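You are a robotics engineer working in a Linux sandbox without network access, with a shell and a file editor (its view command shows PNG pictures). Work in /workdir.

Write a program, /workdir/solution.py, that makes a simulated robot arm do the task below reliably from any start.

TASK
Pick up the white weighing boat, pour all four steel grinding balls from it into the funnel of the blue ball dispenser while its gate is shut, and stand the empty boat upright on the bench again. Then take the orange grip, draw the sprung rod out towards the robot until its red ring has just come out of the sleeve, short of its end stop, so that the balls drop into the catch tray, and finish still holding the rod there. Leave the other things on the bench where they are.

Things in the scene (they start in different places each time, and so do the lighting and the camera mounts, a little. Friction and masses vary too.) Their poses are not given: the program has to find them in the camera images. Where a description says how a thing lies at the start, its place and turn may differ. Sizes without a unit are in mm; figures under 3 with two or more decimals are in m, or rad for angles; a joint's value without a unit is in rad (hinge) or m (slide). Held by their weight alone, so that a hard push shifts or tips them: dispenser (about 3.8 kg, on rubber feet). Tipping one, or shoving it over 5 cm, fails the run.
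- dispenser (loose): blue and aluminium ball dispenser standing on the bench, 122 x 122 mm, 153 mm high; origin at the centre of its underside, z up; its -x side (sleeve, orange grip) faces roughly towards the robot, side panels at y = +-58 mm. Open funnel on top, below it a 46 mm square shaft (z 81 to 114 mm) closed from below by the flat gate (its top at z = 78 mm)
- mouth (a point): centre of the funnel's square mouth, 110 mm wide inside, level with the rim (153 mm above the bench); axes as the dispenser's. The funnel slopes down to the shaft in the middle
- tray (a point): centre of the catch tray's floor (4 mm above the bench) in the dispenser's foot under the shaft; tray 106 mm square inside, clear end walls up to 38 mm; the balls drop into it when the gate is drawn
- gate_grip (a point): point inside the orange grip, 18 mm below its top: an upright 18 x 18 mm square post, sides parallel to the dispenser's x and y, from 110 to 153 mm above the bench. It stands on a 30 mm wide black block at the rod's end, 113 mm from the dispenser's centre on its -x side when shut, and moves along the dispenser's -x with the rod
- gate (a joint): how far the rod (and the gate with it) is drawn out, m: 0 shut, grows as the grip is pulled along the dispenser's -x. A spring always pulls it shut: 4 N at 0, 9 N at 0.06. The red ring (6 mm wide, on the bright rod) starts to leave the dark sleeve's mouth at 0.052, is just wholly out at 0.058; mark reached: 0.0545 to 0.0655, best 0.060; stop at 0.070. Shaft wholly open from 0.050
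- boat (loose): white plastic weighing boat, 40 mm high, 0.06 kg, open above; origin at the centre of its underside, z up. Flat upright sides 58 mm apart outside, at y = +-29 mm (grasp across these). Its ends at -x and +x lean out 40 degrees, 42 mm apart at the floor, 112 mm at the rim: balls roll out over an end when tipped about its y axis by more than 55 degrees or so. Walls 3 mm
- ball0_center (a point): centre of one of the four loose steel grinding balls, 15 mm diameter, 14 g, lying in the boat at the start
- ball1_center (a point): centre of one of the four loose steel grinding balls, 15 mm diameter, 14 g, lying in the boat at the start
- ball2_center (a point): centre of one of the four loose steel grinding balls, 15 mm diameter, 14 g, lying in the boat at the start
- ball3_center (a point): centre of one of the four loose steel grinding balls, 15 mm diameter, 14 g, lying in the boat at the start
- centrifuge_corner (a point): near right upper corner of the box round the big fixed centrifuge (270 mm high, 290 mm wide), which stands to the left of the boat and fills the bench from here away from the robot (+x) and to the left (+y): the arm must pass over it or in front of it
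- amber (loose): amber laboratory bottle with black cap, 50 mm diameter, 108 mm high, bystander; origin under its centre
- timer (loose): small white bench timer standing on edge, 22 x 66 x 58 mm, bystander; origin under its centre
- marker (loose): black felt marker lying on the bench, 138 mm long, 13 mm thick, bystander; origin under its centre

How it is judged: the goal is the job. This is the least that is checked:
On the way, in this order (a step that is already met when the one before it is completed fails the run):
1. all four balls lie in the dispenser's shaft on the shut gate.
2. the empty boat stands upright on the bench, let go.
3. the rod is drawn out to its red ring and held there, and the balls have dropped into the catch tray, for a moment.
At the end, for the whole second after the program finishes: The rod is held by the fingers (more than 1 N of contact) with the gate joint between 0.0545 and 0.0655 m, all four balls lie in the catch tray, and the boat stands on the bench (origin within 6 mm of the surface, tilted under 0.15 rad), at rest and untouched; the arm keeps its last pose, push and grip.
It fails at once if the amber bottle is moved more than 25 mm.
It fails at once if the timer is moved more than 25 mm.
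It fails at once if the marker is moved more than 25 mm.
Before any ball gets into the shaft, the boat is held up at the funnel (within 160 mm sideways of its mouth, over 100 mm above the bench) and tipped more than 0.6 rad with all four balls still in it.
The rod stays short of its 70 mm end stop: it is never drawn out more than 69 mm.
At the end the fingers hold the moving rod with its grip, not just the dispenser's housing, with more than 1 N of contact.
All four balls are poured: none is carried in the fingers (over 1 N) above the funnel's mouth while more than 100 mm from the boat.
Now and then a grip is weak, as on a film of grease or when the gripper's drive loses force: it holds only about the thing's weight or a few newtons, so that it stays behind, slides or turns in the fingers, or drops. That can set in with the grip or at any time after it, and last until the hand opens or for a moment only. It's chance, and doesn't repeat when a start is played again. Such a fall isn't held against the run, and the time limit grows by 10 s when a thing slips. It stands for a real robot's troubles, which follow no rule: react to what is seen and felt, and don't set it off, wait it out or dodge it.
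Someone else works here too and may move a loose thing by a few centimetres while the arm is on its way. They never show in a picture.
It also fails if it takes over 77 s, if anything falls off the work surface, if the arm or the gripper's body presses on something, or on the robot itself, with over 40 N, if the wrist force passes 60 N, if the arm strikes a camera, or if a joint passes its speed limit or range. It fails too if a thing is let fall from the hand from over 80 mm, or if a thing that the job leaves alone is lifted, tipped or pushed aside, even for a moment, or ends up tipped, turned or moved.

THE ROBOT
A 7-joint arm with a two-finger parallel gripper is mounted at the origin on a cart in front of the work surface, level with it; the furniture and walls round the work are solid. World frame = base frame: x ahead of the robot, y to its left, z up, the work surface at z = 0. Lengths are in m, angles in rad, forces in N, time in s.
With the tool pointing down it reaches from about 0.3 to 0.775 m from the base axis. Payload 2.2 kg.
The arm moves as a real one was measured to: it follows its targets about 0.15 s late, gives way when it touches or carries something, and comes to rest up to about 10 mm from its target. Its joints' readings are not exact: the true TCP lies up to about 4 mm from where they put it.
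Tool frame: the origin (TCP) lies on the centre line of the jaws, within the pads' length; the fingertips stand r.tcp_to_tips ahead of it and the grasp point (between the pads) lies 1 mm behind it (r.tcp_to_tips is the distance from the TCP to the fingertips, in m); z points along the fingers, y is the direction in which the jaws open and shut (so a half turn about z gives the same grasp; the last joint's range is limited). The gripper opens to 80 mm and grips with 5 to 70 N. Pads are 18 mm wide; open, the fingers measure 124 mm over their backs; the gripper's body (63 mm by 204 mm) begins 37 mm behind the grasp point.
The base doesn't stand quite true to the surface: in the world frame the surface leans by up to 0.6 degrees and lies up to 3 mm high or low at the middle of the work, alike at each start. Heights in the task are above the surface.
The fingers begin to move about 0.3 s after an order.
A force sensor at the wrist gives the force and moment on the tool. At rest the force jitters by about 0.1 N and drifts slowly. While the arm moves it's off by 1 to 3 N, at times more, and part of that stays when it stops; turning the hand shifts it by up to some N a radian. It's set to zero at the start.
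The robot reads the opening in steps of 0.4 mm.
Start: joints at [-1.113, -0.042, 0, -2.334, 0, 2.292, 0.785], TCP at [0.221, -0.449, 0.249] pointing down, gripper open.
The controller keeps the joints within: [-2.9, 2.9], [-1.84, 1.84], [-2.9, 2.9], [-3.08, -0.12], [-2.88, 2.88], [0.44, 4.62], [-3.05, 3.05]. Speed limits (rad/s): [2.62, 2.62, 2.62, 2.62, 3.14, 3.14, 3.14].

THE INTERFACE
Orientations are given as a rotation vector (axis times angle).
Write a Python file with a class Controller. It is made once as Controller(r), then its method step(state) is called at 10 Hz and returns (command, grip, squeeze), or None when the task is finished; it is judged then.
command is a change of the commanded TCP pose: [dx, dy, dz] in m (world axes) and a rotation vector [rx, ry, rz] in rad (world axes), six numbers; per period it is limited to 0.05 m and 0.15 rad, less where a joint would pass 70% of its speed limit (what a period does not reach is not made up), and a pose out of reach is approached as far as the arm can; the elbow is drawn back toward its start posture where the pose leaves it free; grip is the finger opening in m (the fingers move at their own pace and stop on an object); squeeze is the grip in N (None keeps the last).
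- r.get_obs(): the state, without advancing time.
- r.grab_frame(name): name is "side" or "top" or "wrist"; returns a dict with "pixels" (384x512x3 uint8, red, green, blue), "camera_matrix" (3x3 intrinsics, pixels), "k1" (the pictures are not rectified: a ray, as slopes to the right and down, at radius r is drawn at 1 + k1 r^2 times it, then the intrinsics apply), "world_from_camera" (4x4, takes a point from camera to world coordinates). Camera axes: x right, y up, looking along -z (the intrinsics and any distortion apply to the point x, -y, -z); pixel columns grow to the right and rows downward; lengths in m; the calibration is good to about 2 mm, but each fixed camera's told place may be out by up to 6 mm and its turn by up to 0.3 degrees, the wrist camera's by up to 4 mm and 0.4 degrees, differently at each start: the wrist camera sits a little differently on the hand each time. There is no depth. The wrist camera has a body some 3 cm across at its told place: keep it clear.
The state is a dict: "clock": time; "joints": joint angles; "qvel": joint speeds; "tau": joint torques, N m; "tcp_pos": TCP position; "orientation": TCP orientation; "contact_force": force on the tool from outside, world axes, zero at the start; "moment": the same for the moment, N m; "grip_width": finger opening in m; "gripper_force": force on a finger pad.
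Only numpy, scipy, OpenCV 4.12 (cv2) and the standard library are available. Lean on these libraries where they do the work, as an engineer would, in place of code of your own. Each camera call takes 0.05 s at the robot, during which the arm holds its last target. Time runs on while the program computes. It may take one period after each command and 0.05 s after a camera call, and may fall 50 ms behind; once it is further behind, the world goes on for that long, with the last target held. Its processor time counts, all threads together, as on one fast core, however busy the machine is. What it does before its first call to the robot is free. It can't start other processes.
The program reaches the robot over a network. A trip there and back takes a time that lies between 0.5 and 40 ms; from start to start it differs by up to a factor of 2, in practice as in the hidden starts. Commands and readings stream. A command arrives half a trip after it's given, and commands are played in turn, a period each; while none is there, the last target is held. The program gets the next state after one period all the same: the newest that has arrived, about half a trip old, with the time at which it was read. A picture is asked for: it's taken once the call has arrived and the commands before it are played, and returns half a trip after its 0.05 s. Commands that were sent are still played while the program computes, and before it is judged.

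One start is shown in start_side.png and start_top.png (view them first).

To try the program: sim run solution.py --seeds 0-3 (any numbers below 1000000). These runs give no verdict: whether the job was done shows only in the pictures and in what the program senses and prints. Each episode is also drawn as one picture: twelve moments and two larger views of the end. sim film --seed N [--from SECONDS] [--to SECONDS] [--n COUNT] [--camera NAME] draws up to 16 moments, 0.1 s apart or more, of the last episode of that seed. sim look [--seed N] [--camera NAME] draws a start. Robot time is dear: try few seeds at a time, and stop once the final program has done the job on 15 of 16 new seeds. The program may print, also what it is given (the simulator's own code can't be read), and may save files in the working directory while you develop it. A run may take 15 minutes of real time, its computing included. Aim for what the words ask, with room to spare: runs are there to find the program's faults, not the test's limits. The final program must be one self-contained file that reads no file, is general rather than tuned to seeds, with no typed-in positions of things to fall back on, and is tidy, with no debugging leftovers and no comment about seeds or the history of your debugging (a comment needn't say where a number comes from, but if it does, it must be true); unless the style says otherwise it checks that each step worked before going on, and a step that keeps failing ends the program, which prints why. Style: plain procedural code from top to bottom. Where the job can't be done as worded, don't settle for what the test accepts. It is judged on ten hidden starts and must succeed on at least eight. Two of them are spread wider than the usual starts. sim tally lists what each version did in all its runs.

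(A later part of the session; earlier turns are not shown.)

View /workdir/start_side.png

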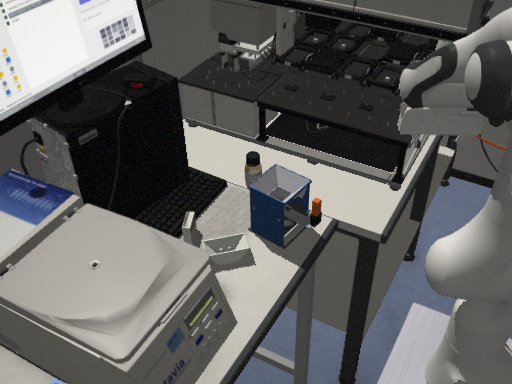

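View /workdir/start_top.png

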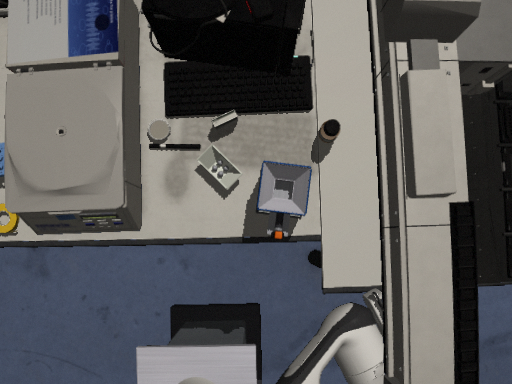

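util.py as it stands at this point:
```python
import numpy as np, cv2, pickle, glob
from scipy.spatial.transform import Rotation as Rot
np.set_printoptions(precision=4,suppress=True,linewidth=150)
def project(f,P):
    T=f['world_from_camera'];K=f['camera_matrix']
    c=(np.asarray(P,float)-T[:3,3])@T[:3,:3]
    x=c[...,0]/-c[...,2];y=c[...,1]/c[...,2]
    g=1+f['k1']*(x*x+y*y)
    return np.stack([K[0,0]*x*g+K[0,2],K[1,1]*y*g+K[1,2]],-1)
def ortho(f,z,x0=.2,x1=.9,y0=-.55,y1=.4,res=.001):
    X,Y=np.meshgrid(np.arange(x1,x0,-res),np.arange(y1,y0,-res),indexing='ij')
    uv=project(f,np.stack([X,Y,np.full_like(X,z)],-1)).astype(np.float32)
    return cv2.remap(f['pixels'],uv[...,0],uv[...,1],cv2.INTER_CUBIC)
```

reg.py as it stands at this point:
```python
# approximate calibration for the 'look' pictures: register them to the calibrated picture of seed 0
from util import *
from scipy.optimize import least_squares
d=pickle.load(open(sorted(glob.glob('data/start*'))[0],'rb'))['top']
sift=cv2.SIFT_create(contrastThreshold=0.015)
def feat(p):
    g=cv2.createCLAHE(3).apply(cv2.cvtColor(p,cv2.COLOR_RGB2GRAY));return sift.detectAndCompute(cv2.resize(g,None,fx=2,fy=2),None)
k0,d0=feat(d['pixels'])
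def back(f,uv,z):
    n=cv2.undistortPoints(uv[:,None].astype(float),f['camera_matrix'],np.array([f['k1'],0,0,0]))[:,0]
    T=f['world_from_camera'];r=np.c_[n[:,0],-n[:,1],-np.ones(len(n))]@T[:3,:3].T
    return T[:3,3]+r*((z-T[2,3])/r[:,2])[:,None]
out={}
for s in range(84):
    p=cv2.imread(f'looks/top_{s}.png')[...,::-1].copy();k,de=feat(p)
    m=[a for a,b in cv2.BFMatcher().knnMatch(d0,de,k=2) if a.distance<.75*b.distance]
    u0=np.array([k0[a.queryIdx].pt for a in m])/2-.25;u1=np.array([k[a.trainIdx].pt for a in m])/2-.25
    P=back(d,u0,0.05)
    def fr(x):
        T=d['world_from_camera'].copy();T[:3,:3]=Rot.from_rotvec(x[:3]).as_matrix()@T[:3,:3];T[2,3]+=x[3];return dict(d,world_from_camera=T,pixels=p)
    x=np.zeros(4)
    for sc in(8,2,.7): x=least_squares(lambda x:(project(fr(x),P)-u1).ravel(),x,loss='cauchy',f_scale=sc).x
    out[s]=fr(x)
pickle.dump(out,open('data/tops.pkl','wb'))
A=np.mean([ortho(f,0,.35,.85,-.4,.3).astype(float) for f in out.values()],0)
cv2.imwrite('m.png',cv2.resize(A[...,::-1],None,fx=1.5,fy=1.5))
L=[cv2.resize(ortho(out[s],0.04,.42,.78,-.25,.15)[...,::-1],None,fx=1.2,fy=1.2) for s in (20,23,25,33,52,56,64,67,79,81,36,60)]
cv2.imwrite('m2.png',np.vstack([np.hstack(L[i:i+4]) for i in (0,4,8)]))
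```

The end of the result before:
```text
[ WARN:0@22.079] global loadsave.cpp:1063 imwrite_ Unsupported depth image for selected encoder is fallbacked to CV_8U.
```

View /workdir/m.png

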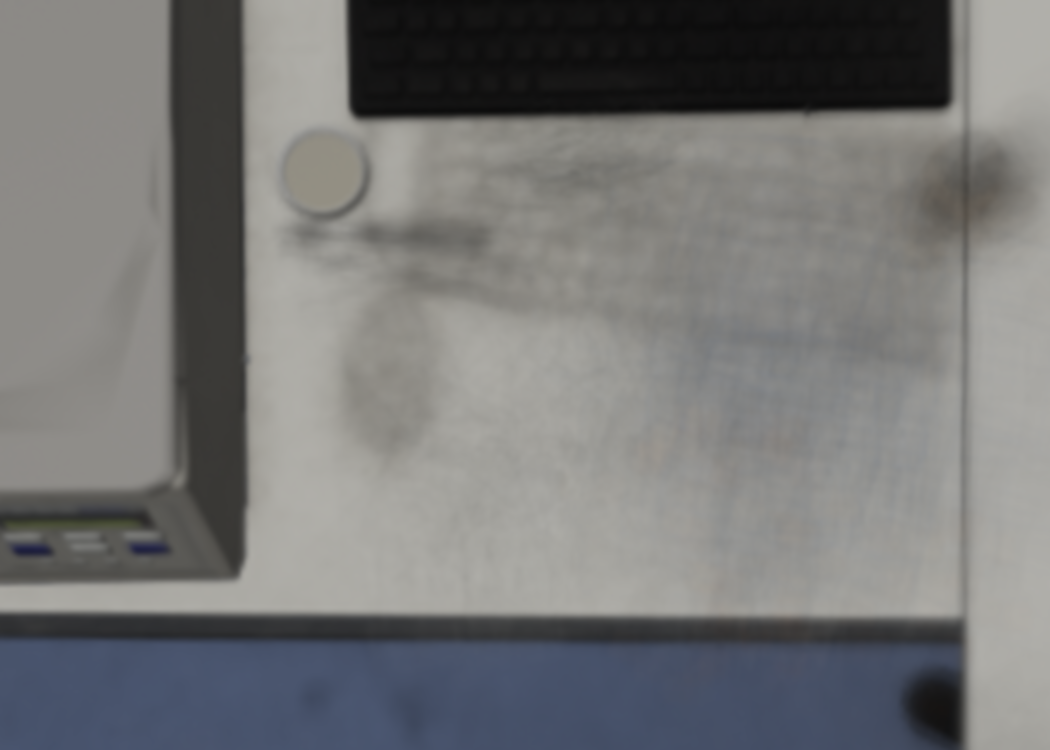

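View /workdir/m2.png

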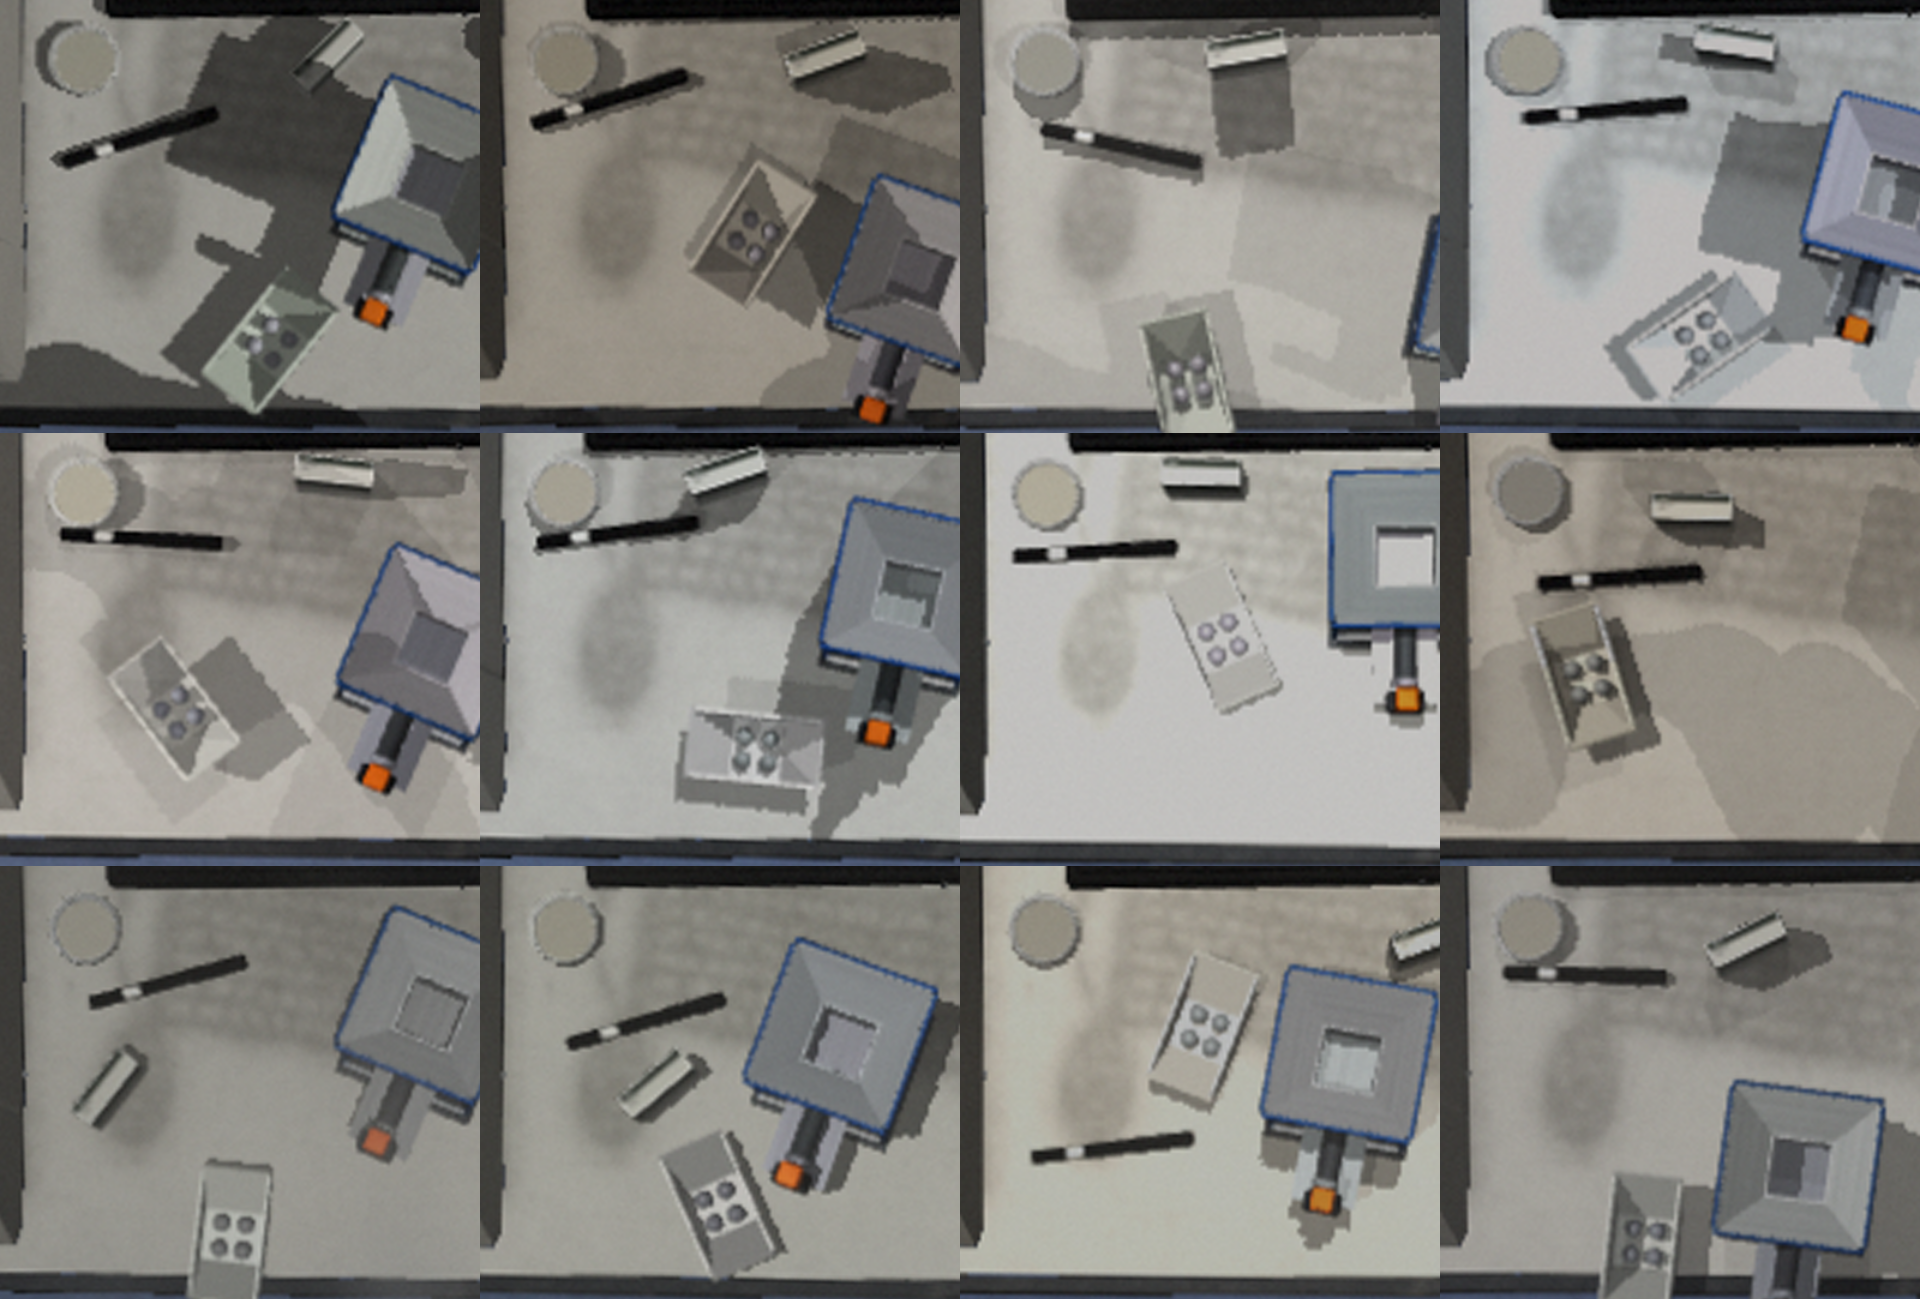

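```bash
cd /workdir; cat > det.py <<'E'
import numpy as np, cv2
from util import project
from scipy.spatial.transform import Rotation as Rot
AREA=(0.38,0.86,-0.50,0.20)
def plan_view(frame,z,area,res):
    xs=np.arange(area[0],area[1],res);ys=np.arange(area[2],area[3],res)
    X,Y=np.meshgrid(xs,ys)
    uv=project(frame,np.dstack([X,Y,np.full_like(X,z)])).astype(np.float32)
    return cv2.remap(frame['pixels'],uv[...,0],uv[...,1],cv2.INTER_CUBIC,borderMode=cv2.BORDER_REPLICATE).astype(np.float32),xs,ys
def edge_field(img,floor=0.03,blur=1.0):
    g=cv2.GaussianBlur(np.log(img.mean(2)+10),(0,0),0.7)
    gx,gy=cv2.Sobel(g,-1,1,0,scale=1/8),cv2.Sobel(g,-1,0,1,scale=1/8)
    t=cv2.GaussianBlur(np.dstack([gx*gx-gy*gy,2*gx*gy,gx*gx+gy*gy]),(0,0),blur)
    return t/(t[...,2:]+floor**2)
def rect(a,b,cx=0): 
    c=[(cx-a,-b),(cx+a,-b),(cx+a,b),(cx-a,b)];return [(c[i],c[(i+1)%4]) for i in range(4)]
def sample(segs,step):
    P=[];D=[]
    for a,b in segs:
        a,b=np.array(a,float),np.array(b,float);L=np.linalg.norm(b-a);n=max(2,int(L/step))
        P.append(a+np.outer((np.arange(n)+.5)/n,b-a));D.append(np.tile((b-a)/L,(n,1)))
    return np.vstack(P),np.vstack(D)
def rot2(a): return np.array([[np.cos(a),-np.sin(a)],[np.sin(a),np.cos(a)]])
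def stamp(pts,w,res):
    h=int(np.abs(pts).max()/res)+2;k=np.zeros((2*h+1,2*h+1),np.float32)
    ij=np.rint(pts/res).astype(int)+h;np.add.at(k,(ij[:,1],ij[:,0]),w);return k/len(pts)
def outline_scores(field,segs,yaws,res):
    P,D=sample(segs,res/2);out=[]
    for a in yaws:
        ang=2*(np.arctan2(D[:,1],D[:,0])+a+np.pi/2);p=P@rot2(a).T
        out.append(cv2.filter2D(field[...,0],-1,stamp(p,np.cos(ang),res))+cv2.filter2D(field[...,1],-1,stamp(p,np.sin(ang),res)))
    return np.array(out)
def fill_scores(img,P,yaws,res):
    return np.array([cv2.filter2D(img,-1,stamp(P@rot2(a).T,1,res)) for a in yaws])
def best(S,xs,ys,yaws):
    k,j,i=np.unravel_index(S.argmax(),S.shape);return np.array([xs[i],ys[j],yaws[k]]),S[k,j,i]
def find_disp(f):
    res=.002;im,xs,ys=plan_view(f,.153,AREA,res);r,g,b=cv2.split(im);tot=r+g+b+30
    blue=np.clip((b-r)/tot,0,.25)*4;orange=np.clip((r-b)/tot-.15,0,.15)/.15
    ridge=blue-cv2.morphologyEx(blue,cv2.MORPH_OPEN,np.ones((15,15)))
    yaws=np.radians(np.arange(-60,61,2))
    S=fill_scores(ridge,sample(rect(.058,.058),.001)[0],yaws,res)+.4*fill_scores(orange,sample(rect(.005,.005,-.113),.001)[0],yaws,res)
    return best(S,xs,ys,yaws)
def inside(xs,ys,pose,a,b,cx=0):
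    X,Y=np.meshgrid(xs-pose[0],ys-pose[1]);c,s=np.cos(pose[2]),np.sin(pose[2])
    return (np.abs(c*X+s*Y-cx)<a)&(np.abs(c*Y-s*X)<b)
def find_boat(f,disp):
    res=.002;im,xs,ys=plan_view(f,.04,AREA,res);F=edge_field(im,.015)
    F[inside(xs,ys,disp,.07,.07)|inside(xs,ys,disp,.04,.03,-.1)]=0
    yaws=np.radians(np.arange(-90,90,4))
    S=outline_scores(F,rect(.0545,.0275),yaws,res)
    B=cv2.GaussianBlur(F,(0,0),.011/res);balls=B[...,2]-np.hypot(B[...,0],B[...,1])
    S=S+balls
    p,s=best(S,xs,ys,yaws)
    S[:,inside(xs,ys,p,.03,.03)]=0
    return p,s,S.max()
def find_timer(f,disp,boat):
    res=.002;im,xs,ys=plan_view(f,.058,AREA,res);F=edge_field(im,.04)
    F[inside(xs,ys,disp,.068,.068)|inside(xs,ys,disp,.04,.03,-.1)|inside(xs,ys,boat,.062,.034)]=0
    g=im.mean(2);g=g/np.median(g)
    yaws=np.radians(np.arange(-90,90,5))
    S=outline_scores(F,rect(.011,.033),yaws,res)
    S+=np.minimum(fill_scores(np.minimum(g,1).astype(np.float32),sample(rect(.004,.026),.002)[0],yaws,res)-.75,0)*2
    p,s=best(S,xs,ys,yaws)
    S[:,inside(xs,ys,p,.04,.05)]=0
    return p,s,S.max()
def find_marker(f):
    res=.002;im,xs,ys=plan_view(f,.008,AREA,res);g=np.log(im.mean(2)+10)
    dark=cv2.morphologyEx(g,cv2.MORPH_BLACKHAT,cv2.getStructuringElement(cv2.MORPH_ELLIPSE,(13,13)))
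    yaws=np.radians(np.arange(-90,90,3))
    S=fill_scores(dark,sample(rect(.068,.003),.001)[0],yaws,res)
    p,s=best(S,xs,ys,yaws)
    S[:,inside(xs,ys,p,.1,.04)]=0
    return p,s,S.max()
E
cat > t1.py <<'E'
from util import *; from det import *; import time
tops=pickle.load(open('data/tops.pkl','rb'));L=[];res={}
for s,f in tops.items():
    t=time.process_time();d,sd=find_disp(f);b,sb,sb2=find_boat(f,d);m,sm,sm2=find_marker(f);ti,st,st2=find_timer(f,d,b)
    print(s,d,'%.2f'%sd,b,'%.2f %.2f | %.2f %.2f | %.2f %.2f  t%.2f dist %.3f'%(sb,sb2,st,st2,sm,sm2,time.process_time()-t,np.hypot(*(d-b)[:2])))
    res[s]=(d,b,ti,m)
    im=cv2.resize(f['pixels'][...,::-1],None,fx=2,fy=2)
    for p,z,a,bb,c in((d,.153,.061,.061,(0,255,255)),(b,.04,.056,.029,(0,0,255)),(ti,.058,.011,.033,(255,0,255)),(m,.008,.069,.007,(0,255,0))):
        q=np.array([x[0] for x in rect(a,bb)])@rot2(p[2]).T+p[:2];cv2.polylines(im,[np.rint(project(f,np.c_[q,[z]*4])*2+.5).astype(np.int32)],True,c,1)
    l=cv2.resize(im[160:540,220:760],None,fx=.6,fy=.6,interpolation=cv2.INTER_AREA);cv2.putText(l,str(s),(5,20),0,.7,(0,255,0),2);L.append(l)
pickle.dump(res,open('data/poses.pkl','wb'))
for k in(0,1):cv2.imwrite(f'm{k}.png',np.vstack([np.hstack(L[42*k+i:42*k+i+6]) for i in range(0,42,6)]))
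E
python t1.py
```

View /workdir/m0.png

```text
0 [ 0.608  -0.206   0.0698] 1.23 [ 0.686  -0.026  -0.5934] 1.75 1.35 | 0.69 0.57 | 1.58 0.85  t1.51 dist 0.196
1 [ 0.652  -0.122   0.1047] 1.10 [ 0.506  -0.03    0.3142] 1.65 1.35 | 0.69 0.63 | 1.78 0.78  t1.49 dist 0.173
2 [ 0.498  -0.346  -0.3491] 1.16 [ 0.562  -0.008   1.0821] 1.78 1.37 | 0.65 0.58 | 1.72 1.52  t1.47 dist 0.344
3 [ 0.674  -0.168  -0.1047] 1.20 [ 0.492  -0.018   0.8727] 1.66 1.38 | 0.65 0.57 | 1.74 0.63  t1.47 dist 0.236
4 [ 0.572  -0.204  -0.3491] 1.17 [ 0.534   0.016  -0.3142] 1.69 1.36 | 0.72 0.55 | 1.71 0.73  t1.45 dist 0.223
5 [ 0.576  -0.194  -0.2443] 1.21 [ 0.48   -0.002   0.1745] 1.67 1.41 | 0.68 0.59 | 1.83 0.76  t1.45 dist 0.215
6 [ 0.524  -0.232  -0.1396] 1.03 [ 0.634  -0.056   1.1519] 1.64 1.20 | 0.68 0.67 | 1.70 1.48  t1.45 dist 0.208
7 [ 0.576  -0.35   -0.2443] 1.25 [ 0.66   -0.038   0.8029] 1.64 1.47 | 0.70 0.57 | 1.72 1.14  t1.45 dist 0.323
8 [ 0.658 -0.156  0.   ] 1.19 [ 0.526  -0.06    0.8029] 1.58 1.45 | 0.73 0.60 | 1.70 0.81  t1.44 dist 0.163
9 [ 0.624  -0.226   0.1396] 1.11 [ 0.476  -0.038   0.1047] 1.69 1.26 | 0.63 0.59 | 1.84 0.68  t1.47 dist 0.239
10 [ 0.604  -0.362  -0.3142] 1.23 [ 0.556   0.036  -1.0123] 1.60 1.39 | 0.70 0.56 | 1.20 0.68  t1.42 dist 0.401
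11 [ 0.492  -0.336  -0.3142] 1.07 [ 0.644  -0.114   0.2443] 1.75 1.26 | 0.62 0.57 | 1.74 0.84  t1.44 dist 0.269
12 [ 0.658  -0.178  -0.3142] 1.27 [ 0.526 -0.052 -1.501] 1.71 1.26 | 0.66 0.58 | 2.51 2.03  t1.41 dist 0.182
13 [ 0.536  -0.344  -0.2443] 0.90 [ 0.472   0.018  -0.0349] 1.75 1.18 | 0.64 0.55 | 1.15 0.65  t1.43 dist 0.368
14 [ 0.62   -0.242   0.0698] 1.22 [ 0.574  -0.06    1.0821] 1.62 1.38 | 0.73 0.58 | 1.66 1.40  t1.44 dist 0.188
15 [ 0.648 -0.18  -0.384] 1.17 [ 0.526 -0.058 -0.384] 1.60 1.16 | 0.69 0.67 | 1.71 1.43  t1.47 dist 0.173
16 [ 0.668  -0.224  -0.2094] 1.31 [0.626  0.044  0.1745] 1.65 1.31 | 0.65 0.58 | 1.82 0.82  t1.48 dist 0.271
17 [ 0.632  -0.202  -0.2094] 1.00 [ 0.516 -0.012  1.501] 1.60 1.33 | 0.70 0.56 | 1.17 0.62  t1.55 dist 0.223
18 [ 0.57   -0.222  -0.3491] 1.12 [ 0.632  -0.098   0.0349] 1.75 1.31 | 0.72 0.57 | 1.78 1.34  t1.56 dist 0.139
19 [ 0.526  -0.204  -0.2793] 1.12 [ 0.616  -0.108  -0.5236] 1.61 1.35 | 0.71 0.56 | 1.74 1.57  t1.51 dist 0.132
20 [ 0.622 -0.202 -0.384] 1.13 [ 0.498  -0.074  -0.6632] 1.65 1.42 | 0.54 0.48 | 1.44 1.13  t1.49 dist 0.178
21 [ 0.65   -0.246  -0.3491] 1.14 [ 0.572 -0.094  0.384] 1.77 1.23 | 0.68 0.57 | 1.08 0.57  t1.49 dist 0.171
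22 [ 0.626  -0.128  -0.3491] 1.12 [0.538  0.032  1.3614] 1.41 1.38 | 0.73 0.57 | 1.77 0.65  t1.46 dist 0.183
23 [ 0.548  -0.212  -0.3491] 1.12 [ 0.584  -0.074  -0.5934] 1.78 1.33 | 0.61 0.58 | 1.61 0.92  t1.46 dist 0.143
24 [ 0.664  -0.252  -0.1396] 1.09 [ 0.61   -0.088   1.2217] 1.66 1.39 | 0.65 0.61 | 1.39 0.74  t1.47 dist 0.173
25 [ 0.536  -0.292  -0.2094] 1.02 [ 0.462  -0.04    0.2443] 1.53 1.32 | 0.64 0.56 | 1.03 0.63  t1.48 dist 0.263
26 [ 0.55  -0.212  0.   ] 1.15 [ 0.61  -0.082  0.384] 1.75 1.27 | 0.70 0.59 | 1.46 1.21  t1.47 dist 0.143
27 [ 0.588 -0.21   0.   ] 1.24 [0.62  0.04  0.733] 1.70 1.49 | 0.68 0.59 | 1.71 0.92  t1.54 dist 0.252
28 [ 0.528 -0.162 -0.384] 1.13 [ 0.466  -0.024   0.3142] 1.70 1.33 | 0.67 0.58 | 1.78 0.83  t1.49 dist 0.151
29 [ 0.544  -0.25   -0.2443] 1.13 [ 0.478  -0.052  -0.1047] 1.67 1.39 | 0.67 0.56 | 1.67 0.70  t1.55 dist 0.209
30 [ 0.572  -0.226  -0.0698] 1.18 [ 0.532 -0.008 -0.733] 1.73 1.38 | 0.71 0.58 | 1.28 0.65  t1.60 dist 0.222
31 [ 0.542  -0.18   -0.1396] 1.18 [ 0.6    -0.01    0.4538] 1.74 1.35 | 0.66 0.58 | 1.86 0.68  t1.59 dist 0.180
32 [ 0.672  -0.19   -0.2443] 1.23 [ 0.526 -0.024 -1.501] 1.68 1.39 | 0.70 0.56 | 1.68 0.81  t1.52 dist 0.221
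33 [ 0.614  -0.222  -0.2793] 1.18 [ 0.502  -0.066  -0.9425] 1.57 1.45 | 0.71 0.56 | 1.62 1.06  t1.53 dist 0.192
34 [ 0.546  -0.202  -0.0349] 0.85 [0.494  0.018  1.3614] 1.59 1.18 | 0.65 0.56 | 1.03 0.56  t1.53 dist 0.226
35 [ 0.642  -0.232  -0.1396] 1.02 [ 0.478  -0.05    0.2443] 1.75 1.19 | 0.68 0.57 | 1.06 0.65  t1.55 dist 0.245
36 [ 0.61   -0.172  -0.1745] 1.10 [ 0.648 -0.052 -0.384] 1.68 1.25 | 0.71 0.58 | 1.17 0.55  t1.51 dist 0.126
37 [ 0.512 -0.15   0.   ] 1.12 [0.52   0.046  0.1047] 1.68 1.33 | 0.64 0.55 | 1.74 1.04  t1.54 dist 0.196
38 [ 0.654  -0.19   -0.0698] 1.26 [ 0.492  -0.134  -1.2217] 1.57 1.27 | 0.67 0.65 | 1.85 1.63  t1.55 dist 0.171
39 [ 0.646  -0.158  -0.2443] 1.24 [ 0.534  -0.026   1.2915] 1.59 1.31 | 0.74 0.61 | 2.81 2.69  t1.57 dist 0.173
40 [ 0.652 -0.252 -0.384] 0.92 [ 0.568  -0.066   0.0349] 1.72 1.29 | 0.65 0.60 | 1.39 0.67  t1.56 dist 0.204
41 [ 0.632 -0.196  0.   ] 0.96 [ 0.592   0.032  -0.1745] 1.73 1.23 | 0.61 0.57 | 1.23 0.81  t1.52 dist 0.231
42 [ 0.536  -0.258  -0.0349] 0.98 [0.47   0.028  0.1745] 1.67 1.19 | 0.68 0.66 | 1.51 1.47  t1.52 dist 0.294
43 [ 0.596  -0.314  -0.1396] 1.11 [0.594 0.018 0.733] 1.53 1.38 | 0.65 0.56 | 1.70 1.10  t1.49 dist 0.332
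44 [ 0.604  -0.28   -0.0349] 1.21 [ 0.554  -0.112   0.0349] 1.54 1.46 | 0.68 0.57 | 1.61 0.85  t1.50 dist 0.175
45 [ 0.67   -0.168   0.0349] 1.22 [ 0.494  -0.102  -0.1745] 1.68 1.28 | 0.66 0.57 | 1.46 1.30  t1.53 dist 0.188
46 [ 0.608  -0.322  -0.0698] 1.19 [ 0.62  -0.158 -1.501] 1.65 1.36 | 0.72 0.57 | 1.84 1.21  t1.47 dist 0.164
47 [ 0.524  -0.19   -0.1745] 1.24 [ 0.632  -0.094  -1.0123] 1.73 1.38 | 0.68 0.60 | 2.68 2.42  t1.48 dist 0.144
48 [ 0.556 -0.262  0.   ] 1.15 [ 0.524 -0.084  0.384] 1.75 1.40 | 0.70 0.57 | 1.67 0.85  t1.48 dist 0.181
49 [ 0.538  -0.246  -0.1047] 1.11 [ 0.538  -0.08   -0.6632] 1.66 1.33 | 0.62 0.58 | 1.25 0.73  t1.45 dist 0.166
50 [ 0.526  -0.238  -0.0698] 1.15 [ 0.586  -0.036   0.8029] 1.75 1.40 | 0.74 0.58 | 1.71 0.72  t1.49 dist 0.211
51 [ 0.65   -0.22   -0.2793] 1.18 [ 0.528 -0.098  0.733] 1.76 1.33 | 0.67 0.57 | 1.74 0.62  t1.46 dist 0.173
52 [ 0.596 -0.206 -0.384] 1.13 [0.55   0.004  0.6632] 1.67 1.41 | 0.70 0.55 | 1.66 0.72  t1.43 dist 0.215
53 [ 0.574  -0.29   -0.0698] 1.12 [ 0.618  -0.106  -0.1047] 1.66 1.49 | 0.61 0.59 | 1.68 1.66  t1.43 dist 0.189
54 [ 0.504  -0.236  -0.0698] 1.06 [ 0.474  -0.018  -0.3142] 1.62 1.27 | 0.68 0.65 | 1.10 0.64  t1.41 dist 0.220
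55 [ 0.6    -0.25   -0.2793] 1.32 [ 0.582  -0.074   0.1745] 1.57 1.35 | 0.66 0.57 | 1.79 0.78  t1.39 dist 0.177
56 [ 0.636  -0.202  -0.2094] 1.26 [ 0.518 -0.08   1.501] 1.62 1.37 | 0.65 0.59 | 1.62 0.79  t1.40 dist 0.170
57 [ 0.538  -0.21   -0.2094] 1.02 [ 0.538  -0.016  -1.5708] 1.61 1.33 | 0.74 0.58 | 1.73 0.81  t1.38 dist 0.194
58 [ 0.514  -0.244  -0.2793] 0.97 [ 0.628  -0.152  -0.5236] 1.60 1.18 | 0.69 0.56 | 1.00 0.57  t1.41 dist 0.146
59 [ 0.554  -0.206  -0.2094] 1.21 [ 0.516   0.012  -1.0123] 1.76 1.30 | 0.69 0.56 | 1.07 0.70  t1.39 dist 0.221
60 [ 0.524  -0.148  -0.1396] 0.96 [ 0.468  -0.018  -0.1047] 1.67 1.26 | 0.69 0.57 | 1.07 0.67  t1.43 dist 0.142
61 [ 0.67 -0.22  0.  ] 1.17 [ 0.55   -0.068  -1.0123] 1.74 1.40 | 0.69 0.58 | 1.71 0.78  t1.39 dist 0.194
62 [ 0.6    -0.252  -0.2443] 1.23 [ 0.574  -0.082   1.1519] 1.62 1.35 | 0.68 0.57 | 1.68 1.39  t1.39 dist 0.172
63 [ 0.658  -0.224  -0.1396] 1.19 [ 0.546  -0.042   1.1519] 1.68 1.28 | 0.70 0.58 | 1.16 0.64  t1.40 dist 0.214
64 [ 0.668 -0.216  0.   ] 1.14 [ 0.61   -0.068   0.4538] 1.45 1.41 | 0.70 0.57 | 1.69 0.79  t1.41 dist 0.159
65 [ 0.524  -0.248  -0.2793] 1.17 [ 0.622  -0.112   1.2217] 1.73 1.42 | 0.71 0.57 | 1.66 0.81  t1.41 dist 0.168
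66 [ 0.546  -0.19   -0.0698] 1.09 [ 0.518  -0.058  -0.1047] 1.74 1.33 | 0.71 0.57 | 1.60 0.79  t1.45 dist 0.135
67 [ 0.57   -0.336  -0.2443] 0.98 [0.578  0.032  0.3142] 1.72 1.41 | 0.66 0.55 | 1.65 0.85  t1.55 dist 0.368
68 [ 0.558  -0.224  -0.0698] 1.02 [ 0.59   -0.008  -0.1047] 1.63 1.37 | 0.64 0.55 | 1.12 0.70  t1.51 dist 0.218
69 [ 0.568 -0.172  0.   ] 1.00 [ 0.524   0.01   -1.0123] 1.63 1.29 | 0.65 0.55 | 1.17 1.12  t1.60 dist 0.187
70 [ 0.54   -0.192   0.0349] 1.08 [0.464  0.016  0.2443] 1.73 1.23 | 0.67 0.55 | 1.17 0.63  t1.49 dist 0.221
71 [ 0.64   -0.202  -0.2793] 0.89 [0.462  0.018  0.0349] 1.81 1.23 | 0.65 0.58 | 1.01 0.96  t1.49 dist 0.283
72 [ 0.548  -0.34   -0.3491] 1.05 [ 0.598  -0.142  -0.5934] 1.70 1.31 | 0.71 0.54 | 1.08 0.57  t1.51 dist 0.204
73 [ 0.522  -0.182  -0.1745] 1.12 [ 0.524   0.018  -0.3142] 1.73 1.27 | 0.69 0.58 | 1.69 0.94  t1.50 dist 0.200
74 [ 0.55   -0.22   -0.0349] 1.20 [ 0.612  -0.07   -1.2915] 1.53 1.51 | 0.70 0.58 | 1.68 1.25  t1.44 dist 0.162
75 [ 0.596 -0.346  0.   ] 1.19 [ 0.584  -0.012   0.1047] 1.72 1.38 | 0.70 0.58 | 1.72 1.46  t1.53 dist 0.334
76 [ 0.642  -0.234  -0.0349] 1.13 [ 0.57   -0.088   0.1745] 1.74 1.42 | 0.71 0.55 | 1.42 0.95  t1.53 dist 0.163
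77 [ 0.62   -0.234  -0.2094] 1.19 [0.794 0.002 1.501] 1.40 1.39 | 0.69 0.66 | 1.63 1.63  t1.49 dist 0.293
78 [ 0.588  -0.236   0.0349] 1.05 [ 0.584  -0.1     0.3142] 1.49 1.34 | 0.72 0.62 | 1.81 0.74  t1.56 dist 0.136
79 [ 0.65  -0.206 -0.384] 0.86 [ 0.47   -0.042  -0.1047] 1.76 1.18 | 0.68 0.65 | 1.42 1.30  t1.55 dist 0.244
80 [ 0.554  -0.362  -0.0698] 1.18 [ 0.634  -0.116  -1.3614] 1.74 1.40 | 0.71 0.57 | 1.66 1.21  t1.51 dist 0.259
81 [ 0.626  -0.148  -0.3491] 1.08 [ 0.498 -0.046  0.384] 1.74 1.21 | 0.67 0.65 | 1.89 1.68  t1.44 dist 0.164
82 [ 0.554  -0.226   0.1396] 1.25 [ 0.504  0.038 -0.733] 1.60 1.40 | 0.71 0.57 | 1.66 0.75  t1.47 dist 0.269
83 [ 0.558  -0.36   -0.2443] 1.02 [0.558 0.01  0.384] 1.61 1.27 | 0.65 0.56 | 1.16 0.82  t1.47 dist 0.370
```

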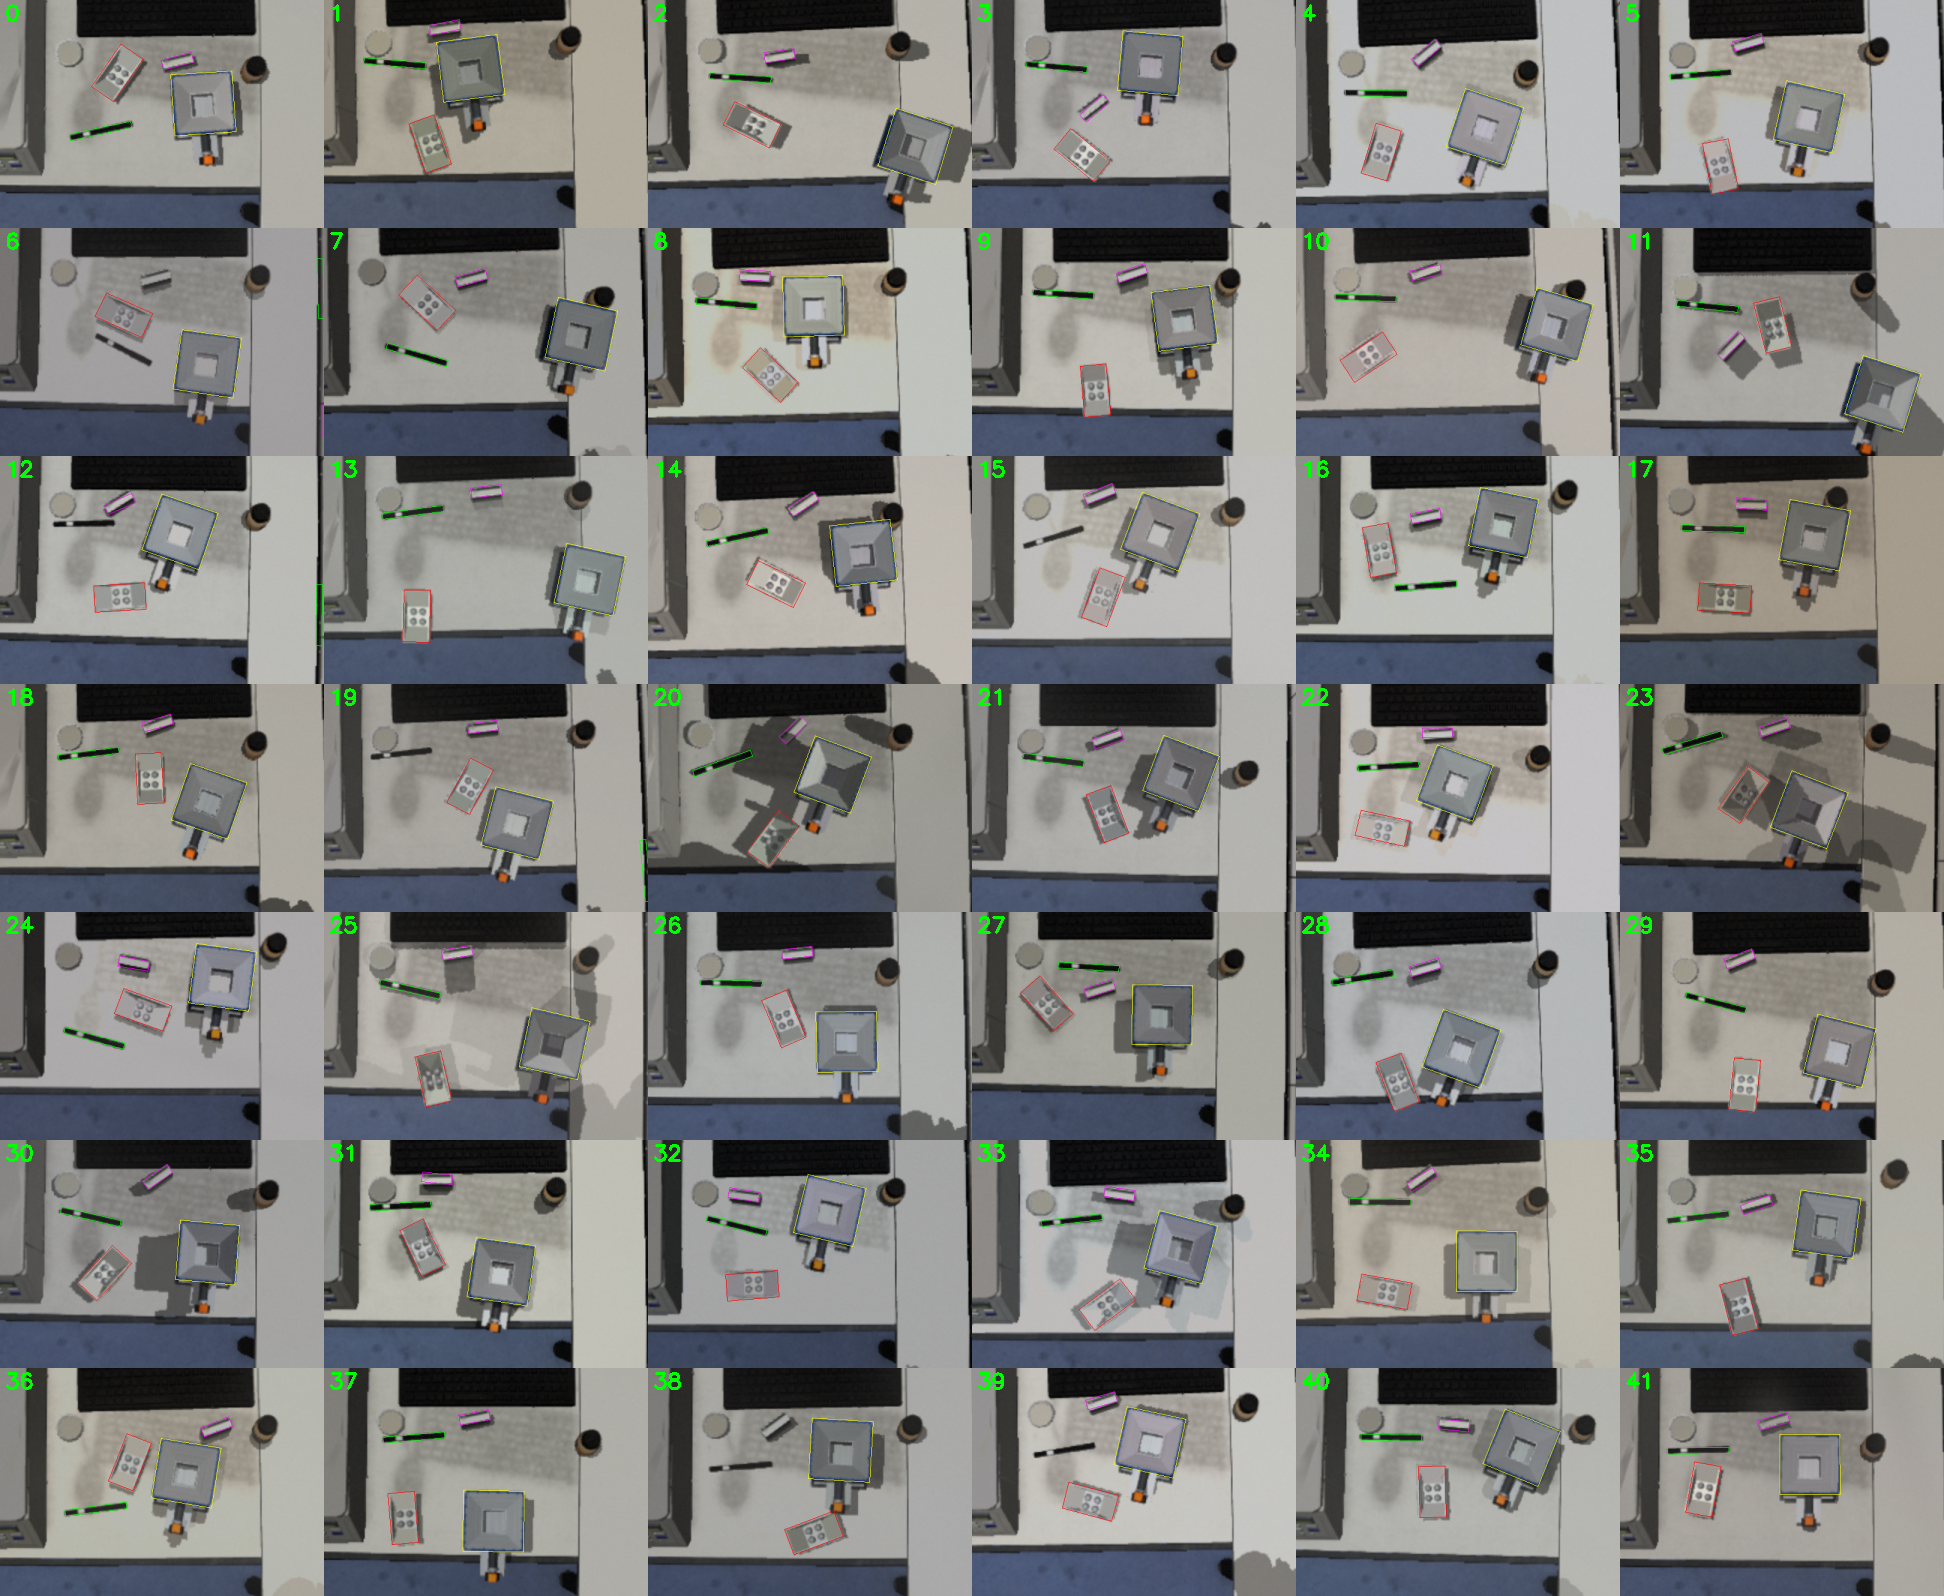

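```bash
cd /workdir; sed -i 's/^AREA=.*/AREA=(0.40,0.77,-0.44,0.13)/' det.py; python t1.py > t1.log; cat > t2.py <<'E'
from util import *
DH=[(0,.333,0),(0,0,-np.pi/2),(0,.316,np.pi/2),(.0825,0,np.pi/2),(-.0825,.384,-np.pi/2),(0,0,np.pi/2),(.088,0,np.pi/2)]
def fk(q):
    T=np.eye(4)
    for (a,d,al),t in zip(DH,q):
        c,s,ca,sa=np.cos(t),np.sin(t),np.cos(al),np.sin(al)
        T=T@np.array([[c,-s,0,a],[s*ca,c*ca,-sa,-sa*d],[s*sa,c*sa,ca,ca*d],[0,0,0,1]])
    return T
s=pickle.load(open(sorted(glob.glob('data/start*'))[0],'rb'))['state'];T=fk(s['joints'])
print(T[:3,:3].T@(s['tcp_pos']-T[:3,3]),Rot.from_matrix(T[:3,:3].T@Rot.from_rotvec(s['orientation']).as_matrix()).as_rotvec())
def boxpts(lo,hi,st=.01):
    g=np.stack(np.meshgrid(*[np.linspace(a,b,max(2,int((b-a)/st)+2)) for a,b in zip(lo,hi)]),-1).reshape(-1,3)
    return g[(np.isclose(g,lo)|np.isclose(g,hi)).sum(1)>=2]
H=np.vstack([boxpts((-.0315,-.102,-.12),(.0315,.102,-.038)),boxpts((-.01,.038,-.038),(.01,.06,.008)),boxpts((-.01,-.06,-.038),(.01,-.038,.008)),boxpts((.06,-.008,-.102),(.096,.028,-.066)),boxpts((-.04,-.04,-.25),(.04,.04,-.12))])
def sd(P,pose,lo,hi):
    c,s=np.cos(pose[2]),np.sin(pose[2]);d=P-[pose[0],pose[1],0];L=np.stack([c*d[...,0]+s*d[...,1],c*d[...,1]-s*d[...,0],d[...,2]],-1)
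    q=np.maximum(np.array(lo)-L,L-np.array(hi));return (np.linalg.norm(np.maximum(q,0),axis=-1)+np.minimum(q.max(-1),0)).min()
res=pickle.load(open('data/poses.pkl','rb'))
def clear(d,b,ti,m,flip,tilt,sh,z=.028):
    R=Rot.from_euler('ZYX',[b[2]+flip,tilt,np.pi]).as_matrix();p=np.array([b[0]+sh*np.cos(b[2]+flip),b[1]+sh*np.sin(b[2]+flip),z])
    P=H@R.T+p
    return dict(disp=min(sd(P,d,(-.061,-.061,-1),(.061,.061,.153)),sd(P,d,(-.125,-.015,-1),(-.1,.015,.153)),sd(P,d,(-.115,-.028,-1),(0,.028,.11))),cen=sd(P,(0,0,0),(.465,.137,-1),(1,1,.27)),tim=sd(P,ti,(-.011,-.033,-1),(.011,.033,.058)))
for s,(d,b,ti,m) in res.items():
    c0=max((min(clear(d,b,ti,m,f,0,0).values()) for f in(0,np.pi)))
    o=max((min(clear(d,b,ti,m,f,np.radians(t),sh).values()),f,t,sh) for f in(0,np.pi) for t in range(-40,41,10) for sh in(-.02,-.01,0,.01,.02))
    if c0<.012: print(s,'%.0f'%(c0*1e3),'best %.0f'%(o[0]*1e3),o[1:],{k:int(v*1e3) for k,v in clear(d,b,ti,m,o[1],np.radians(o[2]),o[3]).items()},b,d)
E
python t2.py
```

```text
[-0.     -0.      0.2112] [ 0.     -0.     -0.7854]
1 -16 best 9 (3.141592653589793, 40, 0.02) {'disp': 9, 'cen': 76, 'tim': 217} [ 0.506  -0.03    0.3142] [ 0.652  -0.122   0.1047]
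3 8 best 22 (0, -30, -0.02) {'disp': 21, 'cen': 114, 'tim': 43} [ 0.492  -0.018   0.8727] [ 0.674  -0.168  -0.1047]
6 8 best 17 (0, 20, 0.02) {'disp': 133, 'cen': 46, 'tim': 16} [ 0.634  -0.056   1.1519] [ 0.524  -0.232  -0.1396]
7 8 best 21 (0, 20, 0.02) {'disp': 216, 'cen': 38, 'tim': 21} [ 0.66   -0.038   0.8029] [ 0.576  -0.35   -0.2443]
8 -26 best -16 (0, 20, 0.01) {'disp': -16, 'cen': 68, 'tim': 88} [ 0.526  -0.06    0.8029] [ 0.658 -0.156  0.   ]
11 7 best 16 (3.141592653589793, -20, -0.02) {'disp': 133, 'cen': 130, 'tim': 15} [ 0.644  -0.114   0.2443] [ 0.492  -0.336  -0.3142]
15 2 best 41 (3.141592653589793, 30, 0.02) {'disp': 41, 'cen': 60, 'tim': 185} [ 0.526 -0.058 -0.384] [ 0.648 -0.18  -0.384]
16 -13 best -4 (3.141592653589793, 40, 0.02) {'disp': 89, 'cen': -3, 'tim': 53} [0.626  0.044  0.1745] [ 0.668  -0.224  -0.2094]
18 -30 best 8 (3.141592653589793, -40, -0.02) {'disp': 8, 'cen': 128, 'tim': 20} [ 0.632  -0.098   0.0349] [ 0.57   -0.222  -0.3491]
19 -39 best -6 (3.141592653589793, -40, -0.02) {'disp': -5, 'cen': 166, 'tim': 30} [ 0.616  -0.108  -0.5236] [ 0.526  -0.204  -0.2793]
21 -12 best -7 (3.141592653589793, -40, -0.02) {'disp': -7, 'cen': 91, 'tim': 38} [ 0.572 -0.094  0.384] [ 0.65   -0.246  -0.3491]
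22 9 best 19 (0, 0, -0.01) {'disp': 28, 'cen': 19, 'tim': 111} [0.538  0.032  1.3614] [ 0.626  -0.128  -0.3491]
23 -26 best -4 (3.141592653589793, 40, 0.02) {'disp': -3, 'cen': 58, 'tim': 132} [ 0.584  -0.074  -0.5934] [ 0.548  -0.212  -0.3491]
24 8 best 13 (0, -10, 0) {'disp': 21, 'cen': 144, 'tim': 12} [ 0.61   -0.088   1.2217] [ 0.664  -0.252  -0.1396]
26 -3 best 28 (3.141592653589793, -20, -0.02) {'disp': 28, 'cen': 90, 'tim': 34} [ 0.61  -0.082  0.384] [ 0.55  -0.212  0.   ]
27 0 best 8 (0, 0, -0.02) {'disp': 78, 'cen': 13, 'tim': 8} [0.62  0.04  0.733] [ 0.588 -0.21   0.   ]
28 -26 best -21 (0, 40, 0.02) {'disp': -21, 'cen': 26, 'tim': 89} [ 0.466  -0.024   0.3142] [ 0.528 -0.162 -0.384]
36 -41 best -32 (0, -40, -0.02) {'disp': -31, 'cen': 49, 'tim': 132} [ 0.648 -0.052 -0.384] [ 0.61   -0.172  -0.1745]
37 -14 best -8 (3.141592653589793, 40, 0.02) {'disp': 25, 'cen': -8, 'tim': 213} [0.52   0.046  0.1047] [ 0.512 -0.15   0.   ]
38 -1 best 43 (3.141592653589793, 40, 0.02) {'disp': 42, 'cen': 59, 'tim': 125} [ 0.492  -0.134  -1.2217] [ 0.654  -0.19   -0.0698]
39 5 best 32 (0, 10, 0.02) {'disp': 32, 'cen': 33, 'tim': 90} [ 0.534  -0.026   1.2915] [ 0.646  -0.158  -0.2443]
41 -1 best 8 (3.141592653589793, -40, -0.02) {'disp': 45, 'cen': 8, 'tim': 46} [ 0.592   0.032  -0.1745] [ 0.632 -0.196  0.   ]
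42 3 best 35 (0, -40, -0.02) {'disp': 118, 'cen': 34, 'tim': 268} [0.47   0.028  0.1745] [ 0.536  -0.258  -0.0349]
44 3 best 8 (3.141592653589793, 40, 0.02) {'disp': 8, 'cen': 147, 'tim': 143} [ 0.554  -0.112   0.0349] [ 0.604  -0.28   -0.0349]
47 -32 best -1 (0, -40, -0.02) {'disp': 0, 'cen': 30, 'tim': 36} [ 0.632  -0.094  -1.0123] [ 0.524  -0.19   -0.1745]
48 11 best 30 (3.141592653589793, -40, -0.02) {'disp': 30, 'cen': 81, 'tim': 81} [ 0.524 -0.084  0.384] [ 0.556 -0.262  0.   ]
49 1 best 40 (0, -40, -0.02) {'disp': 39, 'cen': 61, 'tim': 155} [ 0.538  -0.08   -0.6632] [ 0.538  -0.246  -0.1047]
51 -25 best -8 (3.141592653589793, -20, -0.01) {'disp': -8, 'cen': 105, 'tim': 79} [ 0.528 -0.098  0.733] [ 0.65   -0.22   -0.2793]
55 -2 best 20 (3.141592653589793, -40, -0.02) {'disp': 20, 'cen': 89, 'tim': 39} [ 0.582  -0.074   0.1745] [ 0.6    -0.25   -0.2793]
58 -32 best 3 (3.141592653589793, -30, -0.02) {'disp': 9, 'cen': 206, 'tim': 3} [ 0.628  -0.152  -0.5236] [ 0.514  -0.244  -0.2793]
60 -22 best -10 (3.141592653589793, 20, 0.01) {'disp': -9, 'cen': 51, 'tim': 223} [ 0.468  -0.018  -0.1047] [ 0.524  -0.148  -0.1396]
64 -18 best 4 (3.141592653589793, -40, -0.02) {'disp': 4, 'cen': 60, 'tim': 34} [ 0.61   -0.068   0.4538] [ 0.668 -0.216  0.   ]
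65 10 best 20 (0, -10, -0.01) {'disp': 26, 'cen': 177, 'tim': 19} [ 0.622  -0.112   1.2217] [ 0.524  -0.248  -0.2793]
66 -34 best -1 (3.141592653589793, 40, 0.02) {'disp': -1, 'cen': 86, 'tim': 200} [ 0.518  -0.058  -0.1047] [ 0.546  -0.19   -0.0698]
67 -2 best 14 (3.141592653589793, 40, 0.02) {'disp': 162, 'cen': 14, 'tim': 114} [0.578  0.032  0.3142] [ 0.57   -0.336  -0.2443]
74 8 best 26 (3.141592653589793, 30, 0.01) {'disp': 61, 'cen': 32, 'tim': 26} [ 0.612  -0.07   -1.2915] [ 0.55   -0.22   -0.0349]
76 -15 best 3 (3.141592653589793, 30, 0.02) {'disp': 3, 'cen': 126, 'tim': 139} [ 0.57   -0.088   0.1745] [ 0.642  -0.234  -0.0349]
77 -3 best 37 (3.141592653589793, -30, -0.02) {'disp': 36, 'cen': 58, 'tim': 72} [ 0.49   -0.104   1.2217] [ 0.62   -0.234  -0.2094]
78 -32 best -13 (3.141592653589793, -40, -0.02) {'disp': -12, 'cen': 102, 'tim': 40} [ 0.584  -0.1     0.3142] [ 0.588  -0.236   0.0349]
80 8 best 17 (3.141592653589793, -30, -0.02) {'disp': 40, 'cen': 217, 'tim': 17} [ 0.634  -0.116  -1.3614] [ 0.554  -0.362  -0.0698]
81 -25 best -5 (0, -40, -0.02) {'disp': -4, 'cen': 98, 'tim': 97} [ 0.498 -0.046  0.384] [ 0.626  -0.148  -0.3491]
82 2 best 37 (3.141592653589793, -40, -0.02) {'disp': 43, 'cen': 36, 'tim': 110} [ 0.504  0.038 -0.733] [ 0.554  -0.226   0.1396]
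```

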